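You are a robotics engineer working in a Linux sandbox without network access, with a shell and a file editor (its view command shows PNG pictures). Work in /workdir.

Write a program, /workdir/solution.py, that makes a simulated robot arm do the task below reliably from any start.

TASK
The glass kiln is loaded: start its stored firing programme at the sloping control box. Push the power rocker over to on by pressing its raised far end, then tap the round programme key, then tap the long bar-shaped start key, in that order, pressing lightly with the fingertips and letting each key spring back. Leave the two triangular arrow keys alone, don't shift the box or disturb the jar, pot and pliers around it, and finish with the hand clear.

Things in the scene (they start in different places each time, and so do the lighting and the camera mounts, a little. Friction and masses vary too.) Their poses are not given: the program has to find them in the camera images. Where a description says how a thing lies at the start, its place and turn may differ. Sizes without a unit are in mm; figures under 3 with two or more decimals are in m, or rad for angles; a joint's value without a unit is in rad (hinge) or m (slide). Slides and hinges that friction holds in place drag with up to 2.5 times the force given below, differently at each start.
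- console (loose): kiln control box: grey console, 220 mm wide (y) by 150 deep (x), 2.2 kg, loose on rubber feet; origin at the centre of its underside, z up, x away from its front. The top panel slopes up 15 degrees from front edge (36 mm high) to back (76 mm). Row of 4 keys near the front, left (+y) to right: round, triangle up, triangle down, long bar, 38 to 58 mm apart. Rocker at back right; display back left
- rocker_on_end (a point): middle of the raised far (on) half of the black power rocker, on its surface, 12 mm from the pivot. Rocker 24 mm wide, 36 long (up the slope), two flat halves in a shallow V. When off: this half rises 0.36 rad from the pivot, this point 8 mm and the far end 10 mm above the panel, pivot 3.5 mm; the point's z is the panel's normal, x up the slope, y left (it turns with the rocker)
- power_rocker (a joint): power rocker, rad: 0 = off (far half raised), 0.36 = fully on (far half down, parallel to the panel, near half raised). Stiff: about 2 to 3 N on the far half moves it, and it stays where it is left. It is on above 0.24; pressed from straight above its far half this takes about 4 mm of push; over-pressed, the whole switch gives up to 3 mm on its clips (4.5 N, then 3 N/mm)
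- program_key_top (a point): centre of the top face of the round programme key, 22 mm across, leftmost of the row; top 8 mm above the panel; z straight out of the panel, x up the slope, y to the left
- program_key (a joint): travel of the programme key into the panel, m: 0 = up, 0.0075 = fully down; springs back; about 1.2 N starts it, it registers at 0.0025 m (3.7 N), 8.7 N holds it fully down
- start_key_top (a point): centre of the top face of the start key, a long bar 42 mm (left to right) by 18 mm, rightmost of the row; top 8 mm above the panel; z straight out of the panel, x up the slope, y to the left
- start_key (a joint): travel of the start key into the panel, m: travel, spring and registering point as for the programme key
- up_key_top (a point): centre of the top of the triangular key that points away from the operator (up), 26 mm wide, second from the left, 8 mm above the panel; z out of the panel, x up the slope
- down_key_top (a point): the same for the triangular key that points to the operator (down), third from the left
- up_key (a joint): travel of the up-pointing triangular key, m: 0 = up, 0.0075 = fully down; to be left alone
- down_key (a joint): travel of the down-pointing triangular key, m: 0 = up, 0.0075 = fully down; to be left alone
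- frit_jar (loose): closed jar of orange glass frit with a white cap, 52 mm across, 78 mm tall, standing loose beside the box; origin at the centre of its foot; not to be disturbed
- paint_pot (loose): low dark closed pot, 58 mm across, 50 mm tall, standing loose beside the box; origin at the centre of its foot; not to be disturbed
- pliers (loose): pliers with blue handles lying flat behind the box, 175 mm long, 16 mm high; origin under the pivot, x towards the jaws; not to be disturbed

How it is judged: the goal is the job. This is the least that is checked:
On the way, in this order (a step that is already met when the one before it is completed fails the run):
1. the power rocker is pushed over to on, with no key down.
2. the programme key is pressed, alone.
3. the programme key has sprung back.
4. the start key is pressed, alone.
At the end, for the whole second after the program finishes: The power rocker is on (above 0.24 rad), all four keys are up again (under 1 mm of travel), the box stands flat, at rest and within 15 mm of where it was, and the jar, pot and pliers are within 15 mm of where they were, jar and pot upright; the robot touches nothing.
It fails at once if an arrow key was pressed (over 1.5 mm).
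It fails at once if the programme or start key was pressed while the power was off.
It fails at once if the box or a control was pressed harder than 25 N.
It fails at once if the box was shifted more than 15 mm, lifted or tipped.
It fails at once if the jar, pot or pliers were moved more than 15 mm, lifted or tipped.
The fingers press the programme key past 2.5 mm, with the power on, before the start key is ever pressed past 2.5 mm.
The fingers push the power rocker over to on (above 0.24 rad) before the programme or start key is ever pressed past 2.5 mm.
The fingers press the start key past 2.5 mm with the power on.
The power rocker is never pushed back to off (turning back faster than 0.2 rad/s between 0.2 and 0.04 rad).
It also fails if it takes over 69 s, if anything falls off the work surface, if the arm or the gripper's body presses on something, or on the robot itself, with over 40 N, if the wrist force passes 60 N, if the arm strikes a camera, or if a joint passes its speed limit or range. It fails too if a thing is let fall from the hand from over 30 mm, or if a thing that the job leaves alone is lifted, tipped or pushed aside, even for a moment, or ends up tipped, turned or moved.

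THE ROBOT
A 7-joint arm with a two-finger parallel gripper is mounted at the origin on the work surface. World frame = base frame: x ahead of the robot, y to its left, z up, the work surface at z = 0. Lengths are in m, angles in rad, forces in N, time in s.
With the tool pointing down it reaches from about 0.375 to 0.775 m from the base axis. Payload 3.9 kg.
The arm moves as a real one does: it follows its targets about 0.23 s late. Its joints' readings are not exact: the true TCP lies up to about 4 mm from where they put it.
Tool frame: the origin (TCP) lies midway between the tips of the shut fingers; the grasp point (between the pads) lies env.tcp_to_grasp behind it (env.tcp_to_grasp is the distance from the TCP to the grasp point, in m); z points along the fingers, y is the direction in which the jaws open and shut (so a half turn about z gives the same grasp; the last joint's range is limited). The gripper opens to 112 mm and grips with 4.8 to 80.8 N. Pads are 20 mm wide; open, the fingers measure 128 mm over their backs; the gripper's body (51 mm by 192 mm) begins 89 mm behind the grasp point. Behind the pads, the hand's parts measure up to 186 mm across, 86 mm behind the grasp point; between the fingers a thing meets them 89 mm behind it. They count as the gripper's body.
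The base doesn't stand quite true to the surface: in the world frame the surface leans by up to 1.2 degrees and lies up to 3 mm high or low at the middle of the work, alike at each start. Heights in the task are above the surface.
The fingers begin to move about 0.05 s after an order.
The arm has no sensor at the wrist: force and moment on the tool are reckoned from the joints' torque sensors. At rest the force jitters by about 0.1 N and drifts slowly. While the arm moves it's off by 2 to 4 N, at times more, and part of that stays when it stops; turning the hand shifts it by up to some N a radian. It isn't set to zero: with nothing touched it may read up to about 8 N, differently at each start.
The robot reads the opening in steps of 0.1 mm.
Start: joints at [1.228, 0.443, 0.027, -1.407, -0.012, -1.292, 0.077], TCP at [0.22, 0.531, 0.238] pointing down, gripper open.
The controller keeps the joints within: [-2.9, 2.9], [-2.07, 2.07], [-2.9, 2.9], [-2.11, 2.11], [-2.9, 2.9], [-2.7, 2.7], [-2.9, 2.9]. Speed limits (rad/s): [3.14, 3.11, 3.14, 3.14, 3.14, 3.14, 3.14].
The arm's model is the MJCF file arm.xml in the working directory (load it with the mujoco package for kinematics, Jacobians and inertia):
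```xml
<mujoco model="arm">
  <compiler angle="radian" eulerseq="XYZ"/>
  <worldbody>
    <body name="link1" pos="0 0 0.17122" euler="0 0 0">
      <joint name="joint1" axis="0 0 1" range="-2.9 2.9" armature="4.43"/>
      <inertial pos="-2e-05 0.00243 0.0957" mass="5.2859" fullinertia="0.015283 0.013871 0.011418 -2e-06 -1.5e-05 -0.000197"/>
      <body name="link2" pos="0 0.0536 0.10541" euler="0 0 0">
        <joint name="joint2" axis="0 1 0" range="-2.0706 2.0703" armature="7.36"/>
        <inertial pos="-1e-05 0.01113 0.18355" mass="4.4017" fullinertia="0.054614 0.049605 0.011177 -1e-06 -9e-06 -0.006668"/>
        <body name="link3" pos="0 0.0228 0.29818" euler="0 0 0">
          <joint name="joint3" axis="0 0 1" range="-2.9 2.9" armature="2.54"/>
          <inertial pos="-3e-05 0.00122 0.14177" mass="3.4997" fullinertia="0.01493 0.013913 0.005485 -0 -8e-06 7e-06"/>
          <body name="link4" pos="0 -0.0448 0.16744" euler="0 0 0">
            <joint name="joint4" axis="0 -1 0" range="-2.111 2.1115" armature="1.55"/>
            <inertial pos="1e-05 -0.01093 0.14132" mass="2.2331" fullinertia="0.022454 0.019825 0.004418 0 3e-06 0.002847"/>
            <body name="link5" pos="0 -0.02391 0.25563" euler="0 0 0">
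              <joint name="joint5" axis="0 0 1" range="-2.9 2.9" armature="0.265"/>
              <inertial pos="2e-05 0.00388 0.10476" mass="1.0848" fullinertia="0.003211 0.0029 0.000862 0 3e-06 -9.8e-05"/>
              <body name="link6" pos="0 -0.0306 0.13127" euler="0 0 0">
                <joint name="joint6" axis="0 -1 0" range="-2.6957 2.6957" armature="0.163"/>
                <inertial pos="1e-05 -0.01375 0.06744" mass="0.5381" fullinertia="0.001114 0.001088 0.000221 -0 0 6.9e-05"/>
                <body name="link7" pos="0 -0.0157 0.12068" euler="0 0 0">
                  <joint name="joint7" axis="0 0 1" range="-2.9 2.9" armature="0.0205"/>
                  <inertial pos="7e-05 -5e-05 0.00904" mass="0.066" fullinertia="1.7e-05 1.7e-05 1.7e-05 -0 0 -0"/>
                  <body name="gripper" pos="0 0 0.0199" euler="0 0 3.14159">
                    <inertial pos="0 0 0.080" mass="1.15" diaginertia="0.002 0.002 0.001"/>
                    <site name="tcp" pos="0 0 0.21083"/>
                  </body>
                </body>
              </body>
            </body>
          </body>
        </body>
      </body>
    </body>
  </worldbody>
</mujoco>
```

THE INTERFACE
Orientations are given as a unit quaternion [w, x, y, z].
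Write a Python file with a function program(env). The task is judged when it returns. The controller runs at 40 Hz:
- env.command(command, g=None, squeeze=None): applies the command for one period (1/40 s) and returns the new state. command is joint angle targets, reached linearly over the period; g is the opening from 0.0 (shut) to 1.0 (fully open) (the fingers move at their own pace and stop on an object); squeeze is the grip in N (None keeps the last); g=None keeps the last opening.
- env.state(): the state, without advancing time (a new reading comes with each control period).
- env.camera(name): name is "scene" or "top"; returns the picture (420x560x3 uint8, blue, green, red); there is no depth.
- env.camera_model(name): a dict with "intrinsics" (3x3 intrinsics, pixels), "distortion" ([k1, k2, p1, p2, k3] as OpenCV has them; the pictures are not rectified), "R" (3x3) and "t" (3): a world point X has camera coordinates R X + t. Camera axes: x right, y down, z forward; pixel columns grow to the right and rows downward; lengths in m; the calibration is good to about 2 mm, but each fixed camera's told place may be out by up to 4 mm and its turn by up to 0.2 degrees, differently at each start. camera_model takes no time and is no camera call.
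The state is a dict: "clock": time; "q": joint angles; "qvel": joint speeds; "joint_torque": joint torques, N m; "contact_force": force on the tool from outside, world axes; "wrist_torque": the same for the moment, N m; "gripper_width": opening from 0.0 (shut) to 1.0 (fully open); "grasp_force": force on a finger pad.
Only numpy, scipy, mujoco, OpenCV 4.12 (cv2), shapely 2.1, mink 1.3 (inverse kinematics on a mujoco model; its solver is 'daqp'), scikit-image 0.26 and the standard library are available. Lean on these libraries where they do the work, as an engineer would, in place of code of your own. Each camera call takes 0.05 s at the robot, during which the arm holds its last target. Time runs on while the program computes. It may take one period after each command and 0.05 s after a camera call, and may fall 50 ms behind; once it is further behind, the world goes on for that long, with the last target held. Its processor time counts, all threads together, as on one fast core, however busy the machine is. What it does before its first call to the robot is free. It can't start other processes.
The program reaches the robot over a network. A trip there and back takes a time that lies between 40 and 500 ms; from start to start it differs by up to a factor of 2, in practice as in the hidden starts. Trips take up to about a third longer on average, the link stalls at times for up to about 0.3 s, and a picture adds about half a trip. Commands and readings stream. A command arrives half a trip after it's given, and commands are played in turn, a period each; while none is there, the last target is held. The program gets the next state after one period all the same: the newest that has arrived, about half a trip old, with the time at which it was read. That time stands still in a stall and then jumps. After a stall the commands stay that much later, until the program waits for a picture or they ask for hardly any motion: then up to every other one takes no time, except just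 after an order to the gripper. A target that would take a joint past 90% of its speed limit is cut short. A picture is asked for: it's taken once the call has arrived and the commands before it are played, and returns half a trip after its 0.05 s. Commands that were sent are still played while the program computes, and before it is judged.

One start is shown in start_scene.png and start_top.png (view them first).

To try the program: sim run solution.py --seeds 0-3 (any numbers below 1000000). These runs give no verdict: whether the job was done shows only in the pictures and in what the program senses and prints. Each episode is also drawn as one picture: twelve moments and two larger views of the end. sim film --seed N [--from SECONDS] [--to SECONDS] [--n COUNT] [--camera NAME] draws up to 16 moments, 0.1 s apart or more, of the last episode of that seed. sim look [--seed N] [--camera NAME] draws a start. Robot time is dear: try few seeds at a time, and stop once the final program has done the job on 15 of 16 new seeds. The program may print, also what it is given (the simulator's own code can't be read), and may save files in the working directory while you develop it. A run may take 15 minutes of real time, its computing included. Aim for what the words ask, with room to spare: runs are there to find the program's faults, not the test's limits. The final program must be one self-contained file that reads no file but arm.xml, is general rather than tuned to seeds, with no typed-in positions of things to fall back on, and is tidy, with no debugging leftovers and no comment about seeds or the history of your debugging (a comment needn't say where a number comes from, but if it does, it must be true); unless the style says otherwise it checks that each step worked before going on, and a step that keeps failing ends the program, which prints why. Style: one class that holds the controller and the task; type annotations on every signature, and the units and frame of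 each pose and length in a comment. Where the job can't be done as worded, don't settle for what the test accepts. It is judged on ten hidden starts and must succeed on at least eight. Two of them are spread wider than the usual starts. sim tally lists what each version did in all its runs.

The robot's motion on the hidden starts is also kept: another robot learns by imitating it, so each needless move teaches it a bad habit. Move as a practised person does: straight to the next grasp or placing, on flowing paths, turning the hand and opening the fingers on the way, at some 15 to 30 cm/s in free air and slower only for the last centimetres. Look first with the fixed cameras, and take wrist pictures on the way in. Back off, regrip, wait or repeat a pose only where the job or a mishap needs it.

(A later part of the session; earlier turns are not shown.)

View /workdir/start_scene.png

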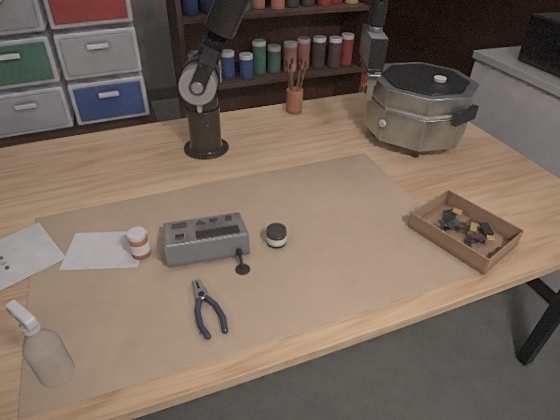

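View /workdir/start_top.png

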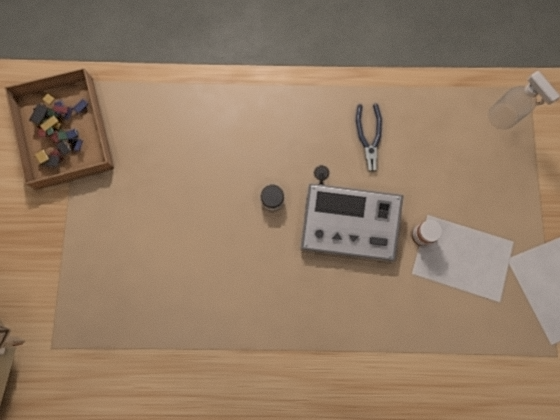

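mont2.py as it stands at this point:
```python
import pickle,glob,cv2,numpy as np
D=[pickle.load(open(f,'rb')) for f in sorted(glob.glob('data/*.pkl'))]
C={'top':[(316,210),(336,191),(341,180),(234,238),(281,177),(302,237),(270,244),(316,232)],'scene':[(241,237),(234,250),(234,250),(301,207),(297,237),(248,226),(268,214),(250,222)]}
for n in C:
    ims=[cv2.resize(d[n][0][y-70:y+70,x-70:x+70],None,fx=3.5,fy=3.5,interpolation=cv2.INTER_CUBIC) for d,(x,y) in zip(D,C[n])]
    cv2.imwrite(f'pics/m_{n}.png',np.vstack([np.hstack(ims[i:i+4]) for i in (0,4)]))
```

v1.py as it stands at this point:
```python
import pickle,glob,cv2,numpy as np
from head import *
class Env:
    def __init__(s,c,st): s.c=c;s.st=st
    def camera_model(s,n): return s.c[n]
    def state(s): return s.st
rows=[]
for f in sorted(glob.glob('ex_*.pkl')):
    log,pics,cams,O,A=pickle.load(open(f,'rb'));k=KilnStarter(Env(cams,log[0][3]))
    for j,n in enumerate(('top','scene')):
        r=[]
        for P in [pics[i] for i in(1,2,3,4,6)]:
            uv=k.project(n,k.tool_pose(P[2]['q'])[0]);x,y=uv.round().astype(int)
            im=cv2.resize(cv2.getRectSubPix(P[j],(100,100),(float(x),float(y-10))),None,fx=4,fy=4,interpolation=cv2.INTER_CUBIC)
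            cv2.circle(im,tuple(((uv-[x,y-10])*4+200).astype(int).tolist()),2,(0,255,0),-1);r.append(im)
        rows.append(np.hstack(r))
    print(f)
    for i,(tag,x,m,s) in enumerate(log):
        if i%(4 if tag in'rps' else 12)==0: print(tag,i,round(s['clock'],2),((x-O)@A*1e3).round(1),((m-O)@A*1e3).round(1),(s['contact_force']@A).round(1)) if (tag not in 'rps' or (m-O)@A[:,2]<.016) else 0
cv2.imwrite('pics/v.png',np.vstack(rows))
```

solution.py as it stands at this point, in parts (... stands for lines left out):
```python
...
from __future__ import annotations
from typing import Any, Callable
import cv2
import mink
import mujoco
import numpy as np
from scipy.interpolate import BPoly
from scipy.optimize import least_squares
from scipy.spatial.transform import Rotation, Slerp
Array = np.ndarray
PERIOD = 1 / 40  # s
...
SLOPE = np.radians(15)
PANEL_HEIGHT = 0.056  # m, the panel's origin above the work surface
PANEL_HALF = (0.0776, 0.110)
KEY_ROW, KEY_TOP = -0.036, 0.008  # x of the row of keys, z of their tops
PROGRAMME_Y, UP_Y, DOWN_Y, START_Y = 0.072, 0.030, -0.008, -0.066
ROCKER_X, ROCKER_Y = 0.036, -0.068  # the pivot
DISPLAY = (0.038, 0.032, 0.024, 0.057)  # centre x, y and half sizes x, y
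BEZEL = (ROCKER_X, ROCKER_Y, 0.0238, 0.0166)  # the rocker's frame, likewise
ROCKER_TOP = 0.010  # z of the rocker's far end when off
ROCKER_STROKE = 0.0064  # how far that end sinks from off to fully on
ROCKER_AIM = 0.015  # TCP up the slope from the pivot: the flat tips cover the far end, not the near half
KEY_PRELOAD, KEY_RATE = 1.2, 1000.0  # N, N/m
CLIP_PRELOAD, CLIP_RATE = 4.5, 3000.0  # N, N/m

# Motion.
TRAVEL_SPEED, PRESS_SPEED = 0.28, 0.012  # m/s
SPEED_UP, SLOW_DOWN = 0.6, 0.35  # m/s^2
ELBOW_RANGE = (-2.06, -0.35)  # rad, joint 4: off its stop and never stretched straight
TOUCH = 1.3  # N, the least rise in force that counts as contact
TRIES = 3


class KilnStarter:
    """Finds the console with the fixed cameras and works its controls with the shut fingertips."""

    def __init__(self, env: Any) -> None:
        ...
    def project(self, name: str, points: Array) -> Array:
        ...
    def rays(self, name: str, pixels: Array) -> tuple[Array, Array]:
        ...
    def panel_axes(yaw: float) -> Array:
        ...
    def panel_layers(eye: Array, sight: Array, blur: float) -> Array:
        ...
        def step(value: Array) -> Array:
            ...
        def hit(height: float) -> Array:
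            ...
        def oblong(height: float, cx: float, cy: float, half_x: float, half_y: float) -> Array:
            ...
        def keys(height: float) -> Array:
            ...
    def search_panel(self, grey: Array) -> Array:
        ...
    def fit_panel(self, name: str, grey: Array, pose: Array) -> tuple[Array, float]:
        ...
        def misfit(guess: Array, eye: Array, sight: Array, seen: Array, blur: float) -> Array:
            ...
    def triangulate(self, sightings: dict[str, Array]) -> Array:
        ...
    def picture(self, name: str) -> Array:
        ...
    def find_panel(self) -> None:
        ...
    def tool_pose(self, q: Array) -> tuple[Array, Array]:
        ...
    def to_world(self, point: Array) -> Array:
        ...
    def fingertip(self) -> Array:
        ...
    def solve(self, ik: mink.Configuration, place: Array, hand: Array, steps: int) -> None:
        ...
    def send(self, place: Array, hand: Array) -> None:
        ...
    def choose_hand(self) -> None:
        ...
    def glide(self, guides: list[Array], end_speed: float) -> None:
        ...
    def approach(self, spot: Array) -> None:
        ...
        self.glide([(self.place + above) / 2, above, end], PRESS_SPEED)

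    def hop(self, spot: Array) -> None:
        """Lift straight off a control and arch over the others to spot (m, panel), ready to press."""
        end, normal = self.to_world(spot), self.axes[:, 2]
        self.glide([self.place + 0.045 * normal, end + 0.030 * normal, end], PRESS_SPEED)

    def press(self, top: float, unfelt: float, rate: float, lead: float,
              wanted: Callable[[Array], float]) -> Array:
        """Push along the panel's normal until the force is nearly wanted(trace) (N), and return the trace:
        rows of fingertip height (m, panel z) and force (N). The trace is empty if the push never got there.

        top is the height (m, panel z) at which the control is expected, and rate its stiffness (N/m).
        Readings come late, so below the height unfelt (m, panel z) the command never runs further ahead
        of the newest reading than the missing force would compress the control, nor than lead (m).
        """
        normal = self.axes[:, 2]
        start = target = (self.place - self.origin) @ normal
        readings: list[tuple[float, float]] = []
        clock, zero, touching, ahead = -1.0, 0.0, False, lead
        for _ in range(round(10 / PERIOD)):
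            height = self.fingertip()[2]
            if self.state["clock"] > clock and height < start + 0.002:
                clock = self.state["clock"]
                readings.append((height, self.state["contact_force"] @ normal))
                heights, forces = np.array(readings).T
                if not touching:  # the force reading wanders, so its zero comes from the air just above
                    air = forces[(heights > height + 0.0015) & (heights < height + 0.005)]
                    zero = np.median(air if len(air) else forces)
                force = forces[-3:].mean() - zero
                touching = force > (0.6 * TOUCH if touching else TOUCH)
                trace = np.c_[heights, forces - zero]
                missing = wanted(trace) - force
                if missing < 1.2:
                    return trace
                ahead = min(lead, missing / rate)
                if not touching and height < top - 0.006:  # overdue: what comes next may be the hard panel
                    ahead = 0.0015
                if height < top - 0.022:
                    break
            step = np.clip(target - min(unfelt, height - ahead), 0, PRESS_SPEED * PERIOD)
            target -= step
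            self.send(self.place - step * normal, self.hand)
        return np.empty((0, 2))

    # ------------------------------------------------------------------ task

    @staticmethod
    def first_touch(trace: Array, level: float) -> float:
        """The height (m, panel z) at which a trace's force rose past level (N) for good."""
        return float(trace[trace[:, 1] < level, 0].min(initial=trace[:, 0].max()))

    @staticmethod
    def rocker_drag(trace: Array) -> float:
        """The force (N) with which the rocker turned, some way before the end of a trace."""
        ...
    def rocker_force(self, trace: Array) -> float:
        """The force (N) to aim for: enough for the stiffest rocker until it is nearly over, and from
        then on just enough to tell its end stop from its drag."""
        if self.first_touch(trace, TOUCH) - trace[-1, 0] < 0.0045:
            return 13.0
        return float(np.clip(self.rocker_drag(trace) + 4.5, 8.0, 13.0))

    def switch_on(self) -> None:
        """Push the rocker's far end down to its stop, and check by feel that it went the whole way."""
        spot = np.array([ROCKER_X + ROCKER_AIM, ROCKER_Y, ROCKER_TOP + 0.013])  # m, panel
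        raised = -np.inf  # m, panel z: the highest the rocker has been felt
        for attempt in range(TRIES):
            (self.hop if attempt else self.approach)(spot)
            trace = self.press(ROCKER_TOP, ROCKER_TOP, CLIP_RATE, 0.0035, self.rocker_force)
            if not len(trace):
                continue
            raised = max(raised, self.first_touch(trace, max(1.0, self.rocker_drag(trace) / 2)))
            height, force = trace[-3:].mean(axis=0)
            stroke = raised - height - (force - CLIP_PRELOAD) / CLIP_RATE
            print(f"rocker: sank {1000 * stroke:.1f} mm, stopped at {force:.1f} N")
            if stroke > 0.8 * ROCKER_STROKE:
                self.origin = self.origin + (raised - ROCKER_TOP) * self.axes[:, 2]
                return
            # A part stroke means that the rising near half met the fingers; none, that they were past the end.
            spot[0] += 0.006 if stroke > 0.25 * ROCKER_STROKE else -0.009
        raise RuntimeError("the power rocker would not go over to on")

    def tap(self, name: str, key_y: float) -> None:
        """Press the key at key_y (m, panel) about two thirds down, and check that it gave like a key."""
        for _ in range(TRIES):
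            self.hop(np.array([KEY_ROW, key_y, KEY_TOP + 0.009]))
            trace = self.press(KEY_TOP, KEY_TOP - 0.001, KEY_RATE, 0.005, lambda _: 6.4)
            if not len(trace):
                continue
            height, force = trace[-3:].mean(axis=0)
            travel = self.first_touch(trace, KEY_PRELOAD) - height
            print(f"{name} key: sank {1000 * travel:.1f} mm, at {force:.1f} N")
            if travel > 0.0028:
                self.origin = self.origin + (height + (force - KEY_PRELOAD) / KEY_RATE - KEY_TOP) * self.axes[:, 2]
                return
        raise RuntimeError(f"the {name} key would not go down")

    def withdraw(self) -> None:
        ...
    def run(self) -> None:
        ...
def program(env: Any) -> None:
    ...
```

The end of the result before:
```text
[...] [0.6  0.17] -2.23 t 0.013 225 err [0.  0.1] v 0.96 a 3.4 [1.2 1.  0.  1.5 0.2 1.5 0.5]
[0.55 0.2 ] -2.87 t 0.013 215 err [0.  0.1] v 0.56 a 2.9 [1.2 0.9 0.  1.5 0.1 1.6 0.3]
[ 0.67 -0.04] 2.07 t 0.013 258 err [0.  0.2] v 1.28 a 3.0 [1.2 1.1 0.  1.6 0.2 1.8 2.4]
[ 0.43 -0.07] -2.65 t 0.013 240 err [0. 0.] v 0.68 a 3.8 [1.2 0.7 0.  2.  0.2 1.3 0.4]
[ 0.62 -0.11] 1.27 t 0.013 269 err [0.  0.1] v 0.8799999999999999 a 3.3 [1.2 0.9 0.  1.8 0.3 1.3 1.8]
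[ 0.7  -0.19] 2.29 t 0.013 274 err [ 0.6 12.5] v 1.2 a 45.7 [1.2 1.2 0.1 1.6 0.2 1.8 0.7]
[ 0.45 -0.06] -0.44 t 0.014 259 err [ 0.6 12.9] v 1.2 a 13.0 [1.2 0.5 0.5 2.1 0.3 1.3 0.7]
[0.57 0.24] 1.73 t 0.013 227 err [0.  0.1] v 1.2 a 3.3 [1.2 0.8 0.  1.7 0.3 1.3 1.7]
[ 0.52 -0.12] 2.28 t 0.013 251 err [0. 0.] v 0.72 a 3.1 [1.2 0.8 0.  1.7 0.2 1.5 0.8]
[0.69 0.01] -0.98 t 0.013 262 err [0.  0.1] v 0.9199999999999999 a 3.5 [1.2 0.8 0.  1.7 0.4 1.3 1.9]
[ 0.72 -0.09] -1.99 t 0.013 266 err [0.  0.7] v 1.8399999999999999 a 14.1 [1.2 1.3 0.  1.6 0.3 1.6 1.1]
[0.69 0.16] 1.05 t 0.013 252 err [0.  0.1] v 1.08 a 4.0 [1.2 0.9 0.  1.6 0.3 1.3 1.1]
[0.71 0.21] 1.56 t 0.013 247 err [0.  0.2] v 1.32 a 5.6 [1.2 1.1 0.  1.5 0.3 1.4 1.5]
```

```bash
cd /workdir; cat solution.py devtail.py > dev.py; sim run dev.py --seeds 0-3
cat > plot.py <<'E'
import pickle,glob,sys,cv2,numpy as np
rows=[]
for f in sorted(glob.glob('runs/*.pkl'))[-int(sys.argv[1]):]:
    d=pickle.load(open(f,'rb'));L=d['log'];A=d['A'];O=L[0][4];im=np.full((250,1900,3),255,'u1')
    def pl(x,y,c): cv2.polylines(im,[np.c_[x,y].astype('i4')],False,c,1,cv2.LINE_AA)
    t=np.arange(len(L))/40;c=(np.array([l[0] for l in L])-O)@A*1e3;m=(np.array([l[1] for l in L])-O)@A*1e3;F=np.array([l[2]['contact_force'] for l in L])@A;F-=F[0]
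    for k in range(-5,16,5): pl([0,1900],[190-k*10]*2,(210,210,210))
    for k in range(20): pl([k*60]*2,[0,250],(230,230,230))
    pl(t*60,190-c[:,2]*4,(255,0,0));pl(t*60,190-m[:,2]*4,(0,150,0));pl(t*60,190-F[:,2]*10,(0,0,255));pl(t*60,190-np.hypot(*F[:,:2].T)*10,(200,160,255))
    for j,(a,b,tr,o) in enumerate(d['tr'][:3]):
        x0=1150+j*250;h=(m[a:b+25,2]-(o-O)@A[:,2]*1e3)
        for k in range(0,25,5): pl([x0+k*9]*2,[0,250],(230,230,230))
        if len(tr):
            pl(x0+(20-tr[:,0]*1e3)*9,190-tr[:,1]*10,(0,0,0))
            i=a+np.argmin(h);z=F[b-1,2]-tr[-1,1];print(f'peak {F[a+20:b+25,2].max()-z:.1f}N extra {tr[-1,0]*1e3-h.min():.1f}mm lat {np.hypot(*(m[b-15,:2]-c[b-1,:2])):.1f}',end=' | ')
    print('shift',[round((o-O)@A[:,2]*1e3,1) for o in [t_[3] for t_ in d['tr'][1:]]+[L[-1][4]]])
    cv2.putText(im,f,(5,15),0,.5,0);rows.append(im)
cv2.imwrite('pics/plot.png',np.vstack(rows))
E
python plot.py 4
```

View /workdir/pics/plot.png

```text
seed 0: ran (37.8 s)
  peaks (forces smoothed over 0.04 s; joint_speed as a share of its limit): {'wrist_N': 11.79, 'joint_speed': 0.29}
  printed:
    panel at [ 0.6037 -0.0826  0.0577] m, yaw -1.04 rad, seen by top and scene
    rocker: sank 0.3 mm, stopped at 11.8 N
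    stopped: the power rocker would not go over to on
    saved 1799217992
seed 1: ran (16.52 s, 0.05 s of it while the program computed)
  peaks (forces smoothed over 0.04 s; joint_speed as a share of its limit): {'wrist_N': 10.25, 'joint_speed': 0.26}
  printed:
    panel at [ 0.5635 -0.0357  0.0527] m, yaw 1.18 rad, seen by top and scene
    rocker: sank 6.3 mm, stopped at 8.2 N
    programme key: sank 3.5 mm, at 5.3 N
    start key: sank 4.7 mm, at 5.2 N
    done: power on, programme key and start key pressed, hand clear
    saved 1799217978
seed 2: ran (16.3 s, 0.05 s of it while the program computed)
  peaks (forces smoothed over 0.04 s; joint_speed as a share of its limit): {'wrist_N': 8.96, 'joint_speed': 0.41}
  printed:
    panel at [ 0.6323 -0.105   0.0559] m, yaw 2.05 rad, seen by top and scene
    rocker: sank 6.5 mm, stopped at 6.8 N
    programme key: sank 4.4 mm, at 5.2 N
    start key: sank 4.5 mm, at 5.4 N
    done: power on, programme key and start key pressed, hand clear
    saved 1799217978
seed 3: ran (14.64 s)
  peaks (forces smoothed over 0.04 s; joint_speed as a share of its limit): {'wrist_N': 8.88, 'joint_speed': 0.29}
  printed:
    panel at [0.6239 0.081  0.0552] m, yaw -1.14 rad, seen by top and scene
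    rocker: sank 6.6 mm, stopped at 6.8 N
    programme key: sank 3.6 mm, at 5.2 N
    start key: sank 4.2 mm, at 5.3 N
    done: power on, programme key and start key pressed, hand clear
    saved 1799217977
seed 0 drawn, picture: /workdir/pics/film_14_0.png
seed 1 drawn, picture: /workdir/pics/film_14_1.png
seed 2 drawn, picture: /workdir/pics/film_14_2.png
seed 3 drawn, picture: /workdir/pics/film_14_3.png
4 run
peak 7.3N extra 0.0mm lat 0.8 | peak 6.8N extra 0.8mm lat 2.2 | peak 6.2N extra 0.5mm lat 0.5 | shift [np.float64(-1.7), np.float64(0.0), np.float64(-0.3)]
peak 6.9N extra 0.0mm lat 0.4 | peak 5.8N extra 0.4mm lat 1.4 | peak 6.3N extra 0.6mm lat 0.5 | shift [np.float64(-3.4), np.float64(-5.6), np.float64(-4.3)]
peak 8.5N extra 0.1mm lat 0.6 | peak 6.2N extra 1.2mm lat 1.0 | peak 5.4N extra 0.2mm lat 1.6 | shift [np.float64(1.2), np.float64(2.8), np.float64(0.1)]
peak 12.0N extra 0.0mm lat 0.1 | shift [np.float64(0.0), np.float64(0.0), np.float64(0.0)]
```

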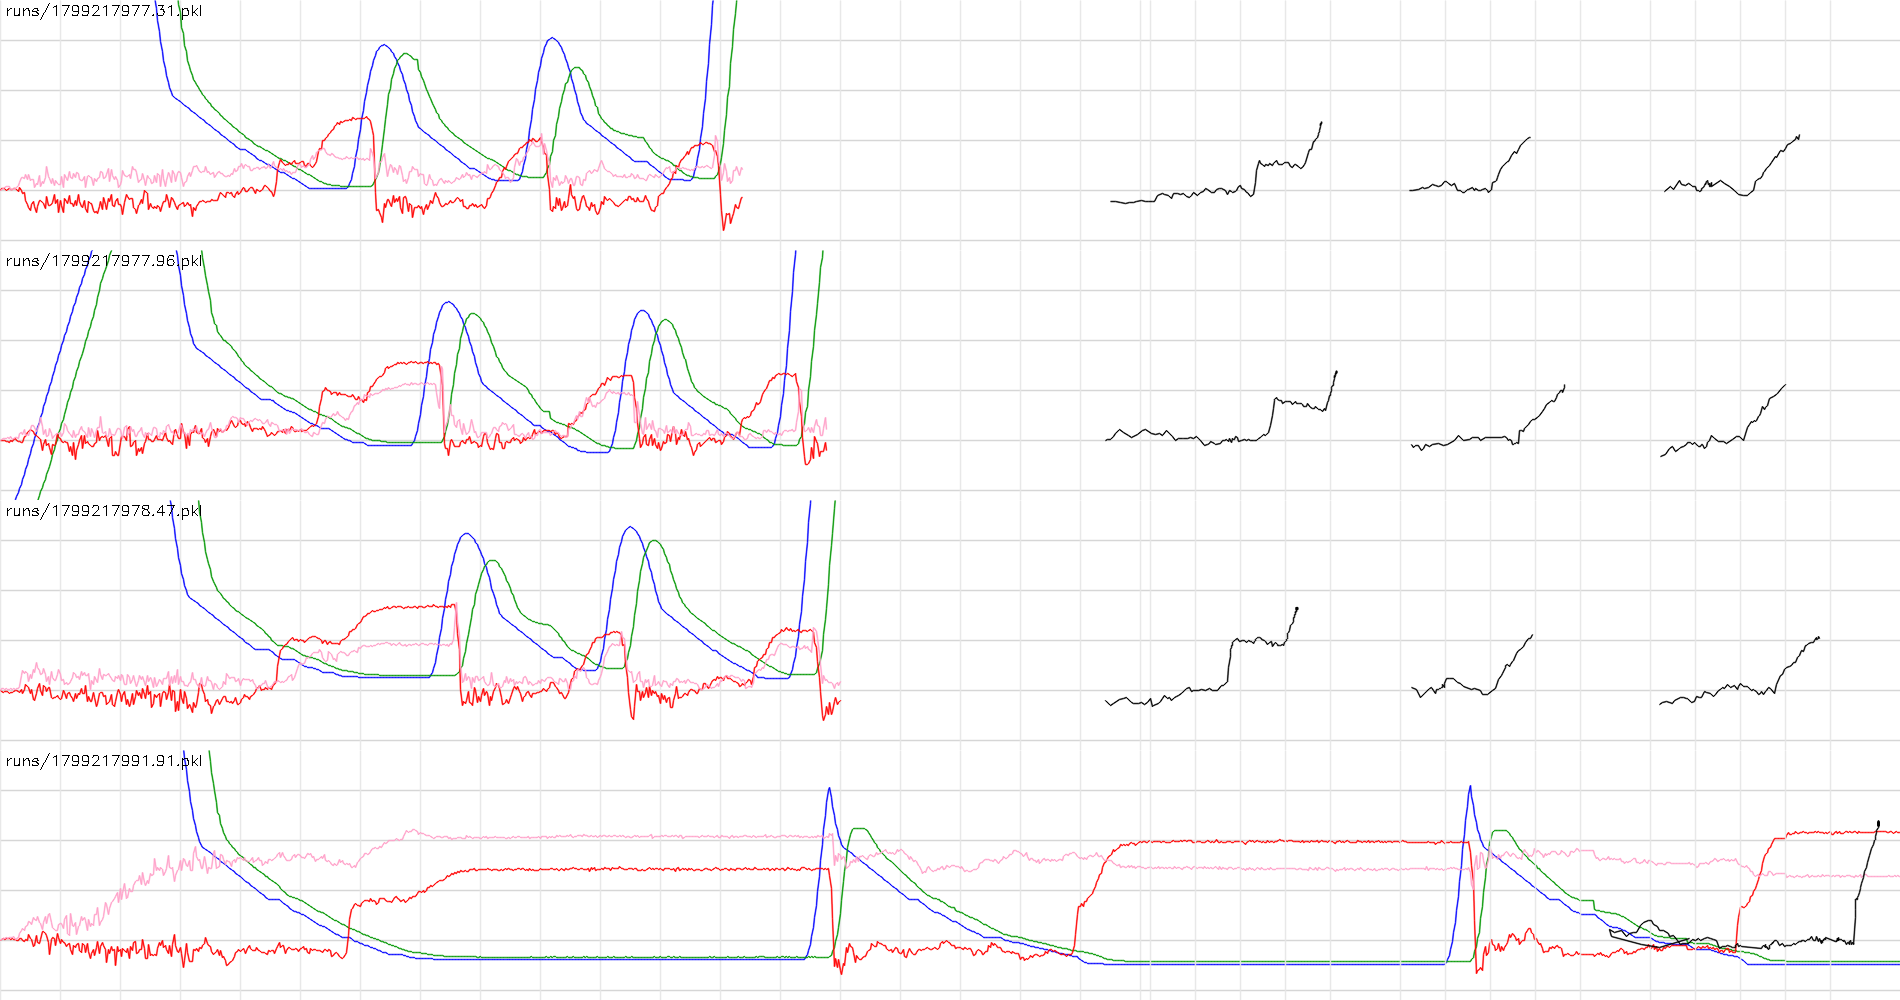

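```bash
cd /workdir; python - <<'E'
s=open('solution.py').read()
a=s.index('    def press(');b=s.index('    # ------------------------------------------------------------------ task')
s=s[:a]+'''    def press(self, top: float, unfelt: float, rate: float, lead: float,
              wanted: Callable[[Array], float]) -> Array:
        """Push along the panel's normal until the force is nearly wanted(trace) (N), or until time or
        depth run out. Returns the trace: rows of fingertip height (m, panel z) and force (N).

        top is the height (m, panel z) at which the control is expected, and rate its stiffness (N/m).
        Readings come late, so below the height unfelt (m, panel z) the command leads the newest reading
        by no more than the missing force would compress control and arm, and by at most lead (m).
        """
        normal = self.axes[:, 2]
        start = (self.place - self.origin) @ self.axes  # m, panel
        target, floor = start[2], unfelt  # m, panel z: the command, and how low it may go for now
        readings: list[tuple[float, float]] = []
        trace, clock, zero, touching = np.empty((0, 2)), -1.0, 0.0, False
        for _ in range(round(10 / PERIOD)):
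            tip = self.fingertip()
            height = tip[2]
            if self.state["clock"] > clock and height < start[2] + 0.002 and np.hypot(*(tip - start)[:2]) < 0.015:
                clock = self.state["clock"]
                if readings and height > readings[0][0]:  # those were still from the way up
                    readings, touching = [], False
                readings.append((height, self.state["contact_force"] @ normal))
                heights, forces = np.array(readings).T
                if not touching:  # the force reading wanders, so its zero comes from the air just above
                    air = forces[(heights > height + 0.0015) & (heights < height + 0.005)]
                    zero = np.median(air if len(air) else forces)
                force = forces[-3:].mean() - zero
                touching = force > (0.6 * TOUCH if touching else TOUCH)
                trace = np.c_[heights, forces - zero]
                goal = wanted(trace)
                if force > goal - 1.2 or height < top - 0.022:
                    break
                overdue = not touching and height < top - 0.007  # what comes next may be the hard panel
                ahead = 0.0015 if overdue else min(lead, (goal - force) / rate + goal / ARM_RATE)
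                floor = min(unfelt, height - ahead)
            step = np.clip(target - floor, 0, PRESS_SPEED * PERIOD)
            target -= step
            self.send(self.place - step * normal, self.hand)
        if not len(trace):
            raise RuntimeError("the arm did not arrive above the control")
        return trace

'''+s[b:]
s=s.replace('''            if not len(trace):
                continue
''','')
s=s.replace("(force - CLIP_PRELOAD) / CLIP_RATE","max(0.0, force - CLIP_PRELOAD) / CLIP_RATE")
s=s.replace("if travel > 0.0028:","if travel > 0.0028 and force > 4.5:")
s=s.replace("TOUCH = 1.3","ARM_RATE = 15000.0  # N/m, roughly how stiffly the arm holds its fingertips\nTOUCH = 1.3").replace("0.28, 0.012","0.28, 0.014")
s=s.replace(".min(initial=trace[:, 0].max())",".min(initial=trace[0, 0])")
open('solution.py','w').write(s)
E
cat solution.py devtail.py > dev.py; sim run dev.py --seeds 0,4-8 | grep -v -e drawn -e saved -e printed; python plot.py 6
```

View /workdir/pics/plot.png

```text
seed 0: ran (15.52 s)
  peaks (forces smoothed over 0.04 s; joint_speed as a share of its limit): {'wrist_N': 9.95, 'joint_speed': 0.29}
    panel at [ 0.6037 -0.0826  0.0577] m, yaw -1.04 rad, seen by top and scene
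    rocker: sank 6.1 mm, stopped at 8.4 N
    programme key: sank 3.7 mm, at 5.3 N
    start key: sank 3.3 mm, at 5.2 N
    done: power on, programme key and start key pressed, hand clear
seed 4: ran (14.2 s)
  peaks (forces smoothed over 0.04 s; joint_speed as a share of its limit): {'wrist_N': 8.95, 'joint_speed': 0.31}
    panel at [0.5039 0.0055 0.0562] m, yaw -0.46 rad, seen by top and scene
    rocker: sank 6.3 mm, stopped at 7.1 N
    programme key: sank 3.7 mm, at 5.6 N
    start key: sank 3.9 mm, at 5.4 N
    done: power on, programme key and start key pressed, hand clear
seed 5: ran (13.16 s)
  peaks (forces smoothed over 0.04 s; joint_speed as a share of its limit): {'wrist_N': 9.17, 'joint_speed': 0.33}
    panel at [0.5004 0.1621 0.056 ] m, yaw -0.44 rad, seen by top and scene
    rocker: sank 6.2 mm, stopped at 7.6 N
    programme key: sank 4.4 mm, at 5.3 N
    start key: sank 4.1 mm, at 5.5 N
    done: power on, programme key and start key pressed, hand clear
seed 6: ran (13.27 s)
  peaks (forces smoothed over 0.04 s; joint_speed as a share of its limit): {'wrist_N': 9.2, 'joint_speed': 0.31}
    panel at [0.4872 0.0677 0.0554] m, yaw -0.41 rad, seen by top and scene
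    rocker: sank 6.2 mm, stopped at 7.8 N
    programme key: sank 4.7 mm, at 5.3 N
    start key: sank 3.2 mm, at 5.2 N
    done: power on, programme key and start key pressed, hand clear
seed 7: ran (14.27 s)
  peaks (forces smoothed over 0.04 s; joint_speed as a share of its limit): {'wrist_N': 9.28, 'joint_speed': 0.26}
    panel at [ 0.5165 -0.0181  0.0554] m, yaw 0.32 rad, seen by top and scene
    rocker: sank 6.8 mm, stopped at 7.0 N
    programme key: sank 3.4 mm, at 5.3 N
    start key: sank 4.6 mm, at 5.3 N
    done: power on, programme key and start key pressed, hand clear
seed 8: ran (14.44 s, 0.05 s of it while the program computed)
  peaks (forces smoothed over 0.04 s; joint_speed as a share of its limit): {'wrist_N': 10.43, 'joint_speed': 0.24}
    panel at [0.6037 0.0783 0.0538] m, yaw 1.24 rad, seen by top and scene
    rocker: sank 6.4 mm, stopped at 7.2 N
    programme key: sank 4.0 mm, at 5.4 N
    start key: sank 5.3 mm, at 5.3 N
    done: power on, programme key and start key pressed, hand clear
6 run
peak 8.4N extra 0.4mm lat 0.7 | peak 6.6N extra 0.6mm lat 1.6 | peak 7.3N extra 1.3mm lat 0.2 | shift [np.float64(-1.2), np.float64(1.3), np.float64(0.6)]
peak 9.5N extra 0.5mm lat 0.3 | peak 6.7N extra 0.9mm lat 0.3 | peak 7.2N extra 1.5mm lat 0.3 | shift [np.float64(-1.7), np.float64(0.6), np.float64(2.2)]
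peak 8.6N extra 0.3mm lat 1.3 | peak 7.8N extra 1.5mm lat 0.2 | peak 6.3N extra 1.4mm lat 0.2 | shift [np.float64(-4.0), np.float64(-1.1), np.float64(-0.9)]
peak 9.1N extra 0.2mm lat 1.0 | peak 6.7N extra 1.1mm lat 1.2 | peak 7.0N extra 1.2mm lat 0.2 | shift [np.float64(-7.0), np.float64(-4.7), np.float64(-4.1)]
peak 8.6N extra 0.2mm lat 1.1 | peak 6.9N extra 1.6mm lat 0.1 | peak 6.5N extra 1.1mm lat 0.7 | shift [np.float64(-2.6), np.float64(1.1), np.float64(-2.3)]
peak 8.5N extra 0.4mm lat 0.4 | peak 6.5N extra 0.9mm lat 1.2 | peak 6.3N extra 0.5mm lat 2.4 | shift [np.float64(1.1), np.float64(1.4), np.float64(-0.5)]
```

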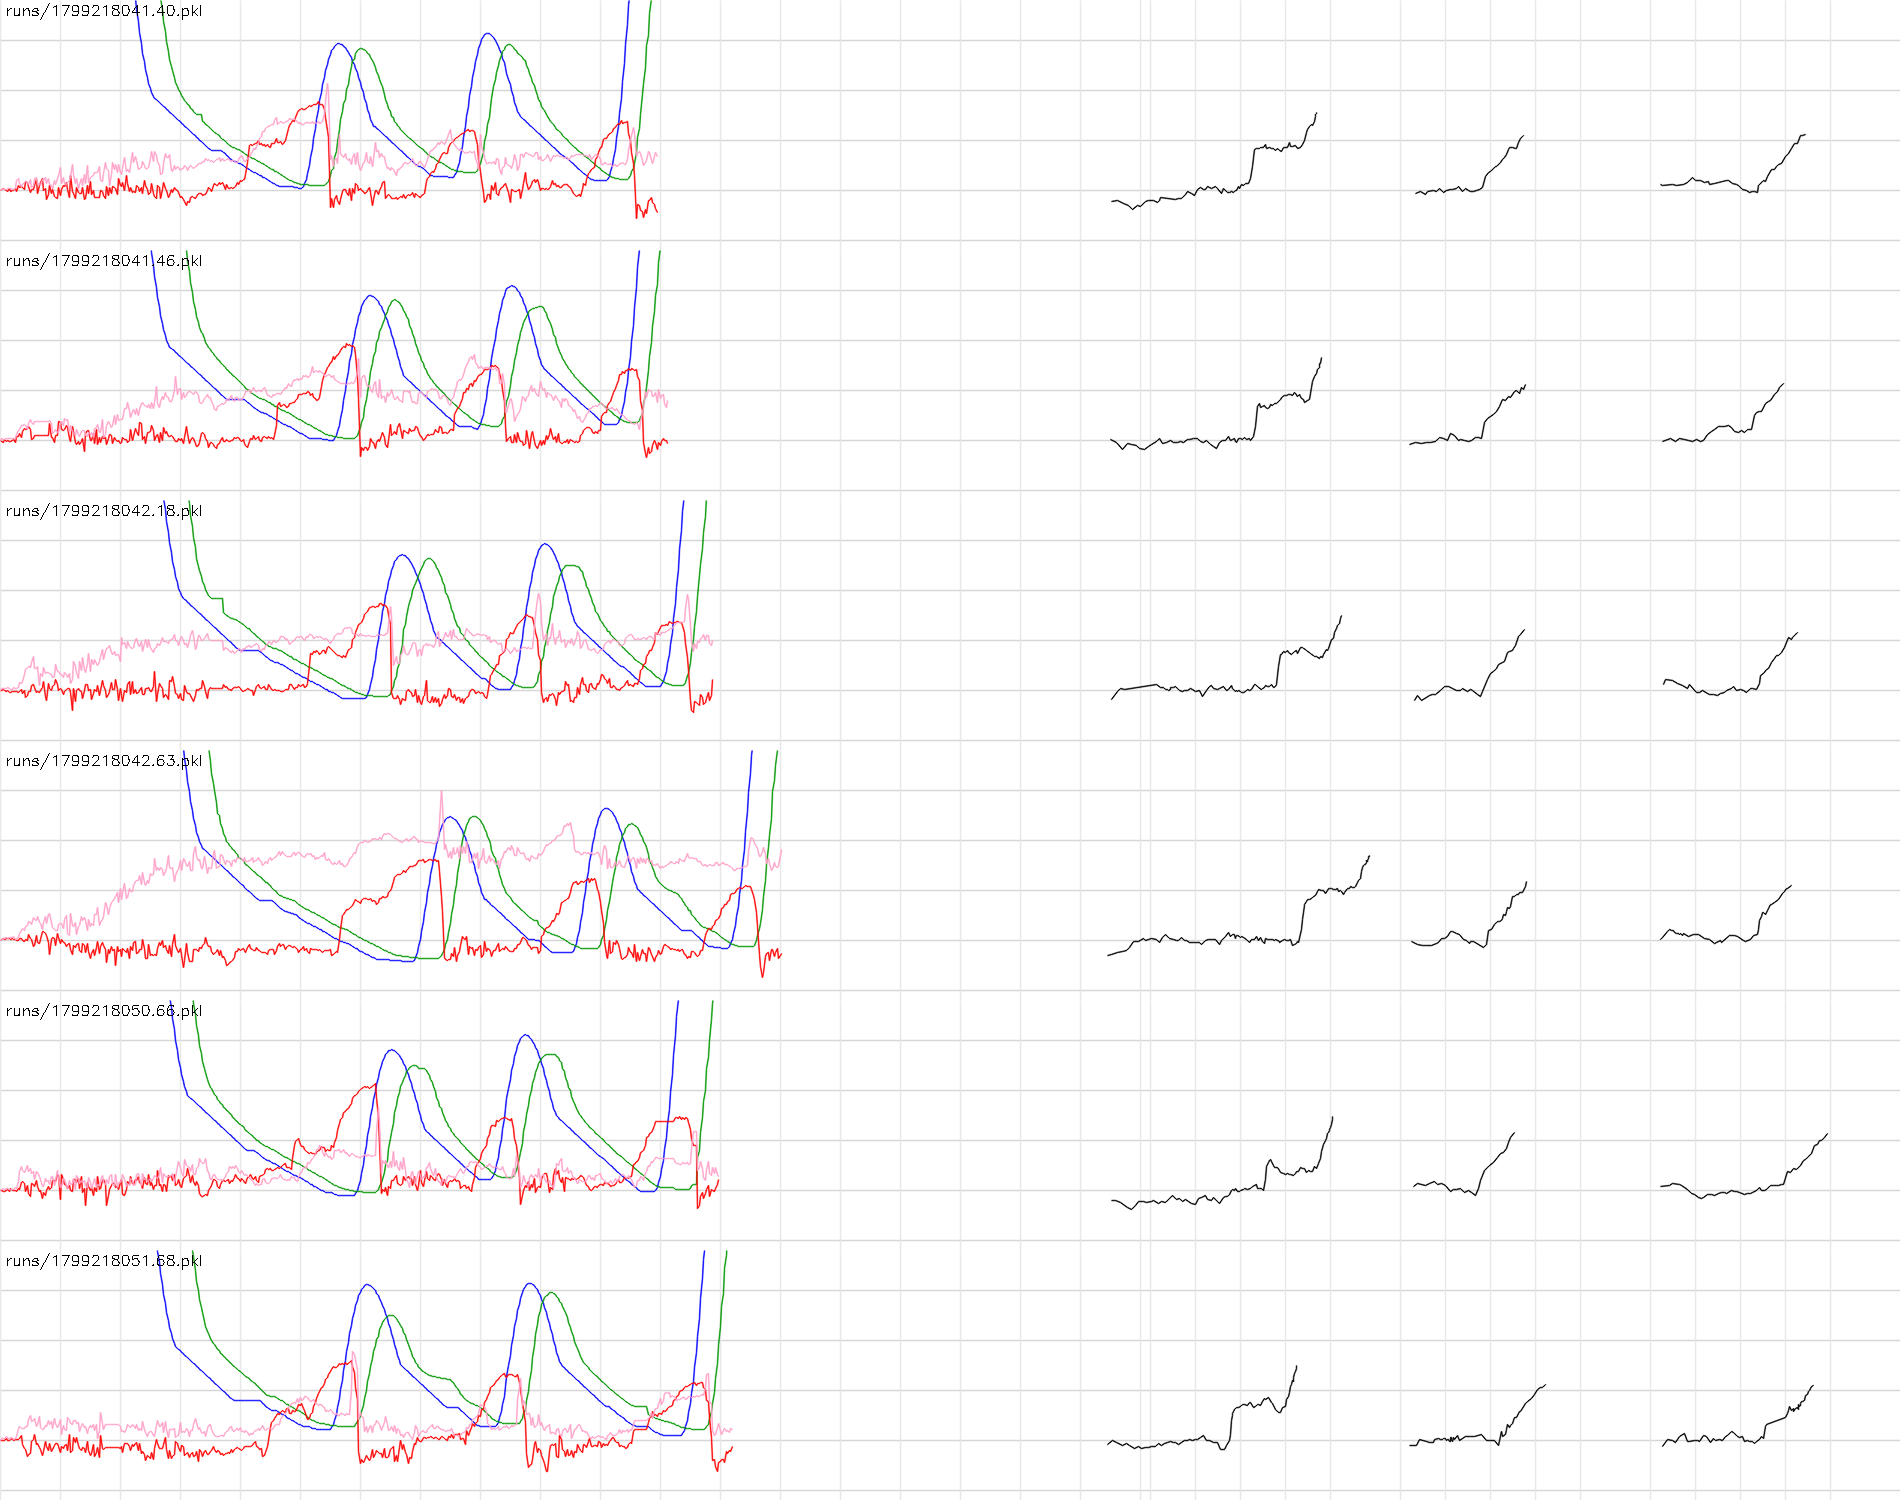

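```bash
cd /workdir; python - <<'E'
s=open('solution.py').read()
s=s.replace('''rose past level (N) for good."""
        return float(trace[trace[:, 1] < level, 0].min(initial=trace[0, 0]))''','''went from mostly under level (N) to mostly over."""
        return float(trace[np.argmin(np.cumsum(trace[:, 1] - level)), 0])''')
s=s.replace("0.6 * TOUCH","0.3 * TOUCH").replace("max(1.0, self.rocker_drag","max(0.6, self.rocker_drag").replace("travel > 0.0028","travel > 0.002").replace("else -0.009","else -0.006")
s=s.replace("self.first_touch(trace, TOUCH) - trace[-1, 0] < 0.0045","self.first_touch(trace, 0.8 * TOUCH) - trace[-1, 0] < 0.0045")
open('solution.py','w').write(s)
E
mkdir -p looks; for i in $(seq 100 139); do f=$(sim look --seed $i --camera top | awk '{print $2}'); mv $f looks/$i.png; done
cat > t_look.py <<'E'
import pickle,glob
from solution import *
d=pickle.load(open(sorted(glob.glob('data/*.pkl'))[0],'rb'))
class Env:
    def camera_model(s,n): return d[n+'_m']
    def state(s): return d['s']
k=KilnStarter(Env());MT=cv2.matchTemplate;maps=[]
def mt(*a): r=MT(*a);maps.append(r);return r
cv2.matchTemplate=mt;T=[]
for f in sorted(glob.glob('looks/*.png')):
    im=cv2.imread(f);g=cv2.cvtColor(im,6).astype('f4');maps.clear();p=k.search_panel(g);M=np.array(maps);b=M.max();a,r,c=np.unravel_index(M.argmax(),M.shape)
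    for j in range(-4,5): M[(a+j)%60,max(0,r-7):r+8,max(0,c-7):c+8]=0
    q,e=k.fit_panel('top',g,p);print(f,q.round(2),round(e,2),'rival',round(M.max()/b,2))
    A=k.panel_axes(q[2]);O=np.r_[q[:2],.056];c=k.project('top',O)
    t=cv2.resize(cv2.getRectSubPix(im,(130,130),tuple(c.tolist())),None,fx=1.8,fy=1.8)
    for L in([.051,-.068,.008],[-.036,.072,.008],[-.036,-.066,.008]): cv2.circle(t,((k.project('top',O+A@L)-c+65)*1.8).astype(int).tolist(),2,(0,255,0),-1)
    T.append(t)
cv2.imwrite('pics/v.png',np.vstack([np.hstack(T[i:i+8]) for i in range(0,40,8)]))
E
python t_look.py
```

View /workdir/pics/v.png

```text
looks/100.png [ 0.59  0.11 -0.41] 0.16 rival 0.6
looks/101.png [ 0.62  0.08 -0.96] 0.24 rival 0.53
looks/102.png [ 0.53 -0.03  1.26] 0.24 rival 0.55
looks/103.png [ 0.51 -0.06  1.44] 0.19 rival 0.59
looks/104.png [0.55 0.1  0.11] 0.16 rival 0.52
looks/105.png [0.65 0.04 0.8 ] 0.24 rival 0.58
looks/106.png [ 0.51 -0.12 -0.75] 0.15 rival 0.56
looks/107.png [0.53 0.08 0.53] 0.15 rival 0.53
looks/108.png [ 0.58  0.19 -1.05] 0.26 rival 0.52
looks/109.png [0.52 0.   0.79] 0.19 rival 0.54
looks/110.png [ 0.67  0.11 -0.72] 0.22 rival 0.55
looks/111.png [ 0.62 -0.08 -1.7 ] 0.19 rival 0.52
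looks/112.png [ 0.53  0.15 -2.34] 0.18 rival 0.53
looks/113.png [ 0.49 -0.09  0.07] 0.16 rival 0.49
looks/114.png [ 0.49  0.05 -0.34] 0.26 rival 0.51
looks/115.png [ 0.57  0.15 -0.62] 0.26 rival 0.51
looks/116.png [0.49 0.22 0.4 ] 0.27 rival 0.53
looks/117.png [ 0.66 -0.15 -0.73] 0.24 rival 0.54
looks/118.png [0.52 0.15 0.22] 0.21 rival 0.51
looks/119.png [ 0.61 -0.12  0.28] 0.17 rival 0.51
looks/120.png [ 0.53 -0.13 -0.49] 0.14 rival 0.54
looks/121.png [ 0.56  0.09 -0.97] 0.21 rival 0.51
looks/122.png [ 0.66 -0.   -1.25] 0.15 rival 0.53
looks/123.png [ 0.51 -0.07 -0.1 ] 0.17 rival 0.49
looks/124.png [ 0.57  0.12 -0.81] 0.21 rival 0.55
looks/125.png [ 0.6  -0.08  1.4 ] 0.22 rival 0.59
looks/126.png [0.65 0.03 1.74] 0.16 rival 0.6
looks/127.png [ 0.57 -0.15  2.41] 0.17 rival 0.64
looks/128.png [ 0.65  0.03 -1.  ] 0.17 rival 0.55
looks/129.png [ 0.54 -0.24  1.41] 0.19 rival 0.6
looks/130.png [ 0.44 -0.19  0.49] 0.22 rival 0.53
looks/131.png [ 0.52  0.1  -1.43] 0.21 rival 0.59
looks/132.png [ 0.57  0.21 -0.13] 0.16 rival 0.56
looks/133.png [ 0.52 -0.19  0.75] 0.18 rival 0.52
looks/134.png [ 0.55 -0.05  0.01] 0.2 rival 0.49
looks/135.png [ 0.55 -0.04  1.23] 0.17 rival 0.51
looks/136.png [ 0.65  0.   -2.15] 0.23 rival 0.55
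looks/137.png [ 0.57 -0.03  0.73] 0.16 rival 0.57
looks/138.png [ 0.62  0.15 -1.46] 0.21 rival 0.54
looks/139.png [ 0.66 -0.05 -0.76] 0.17 rival 0.58
```

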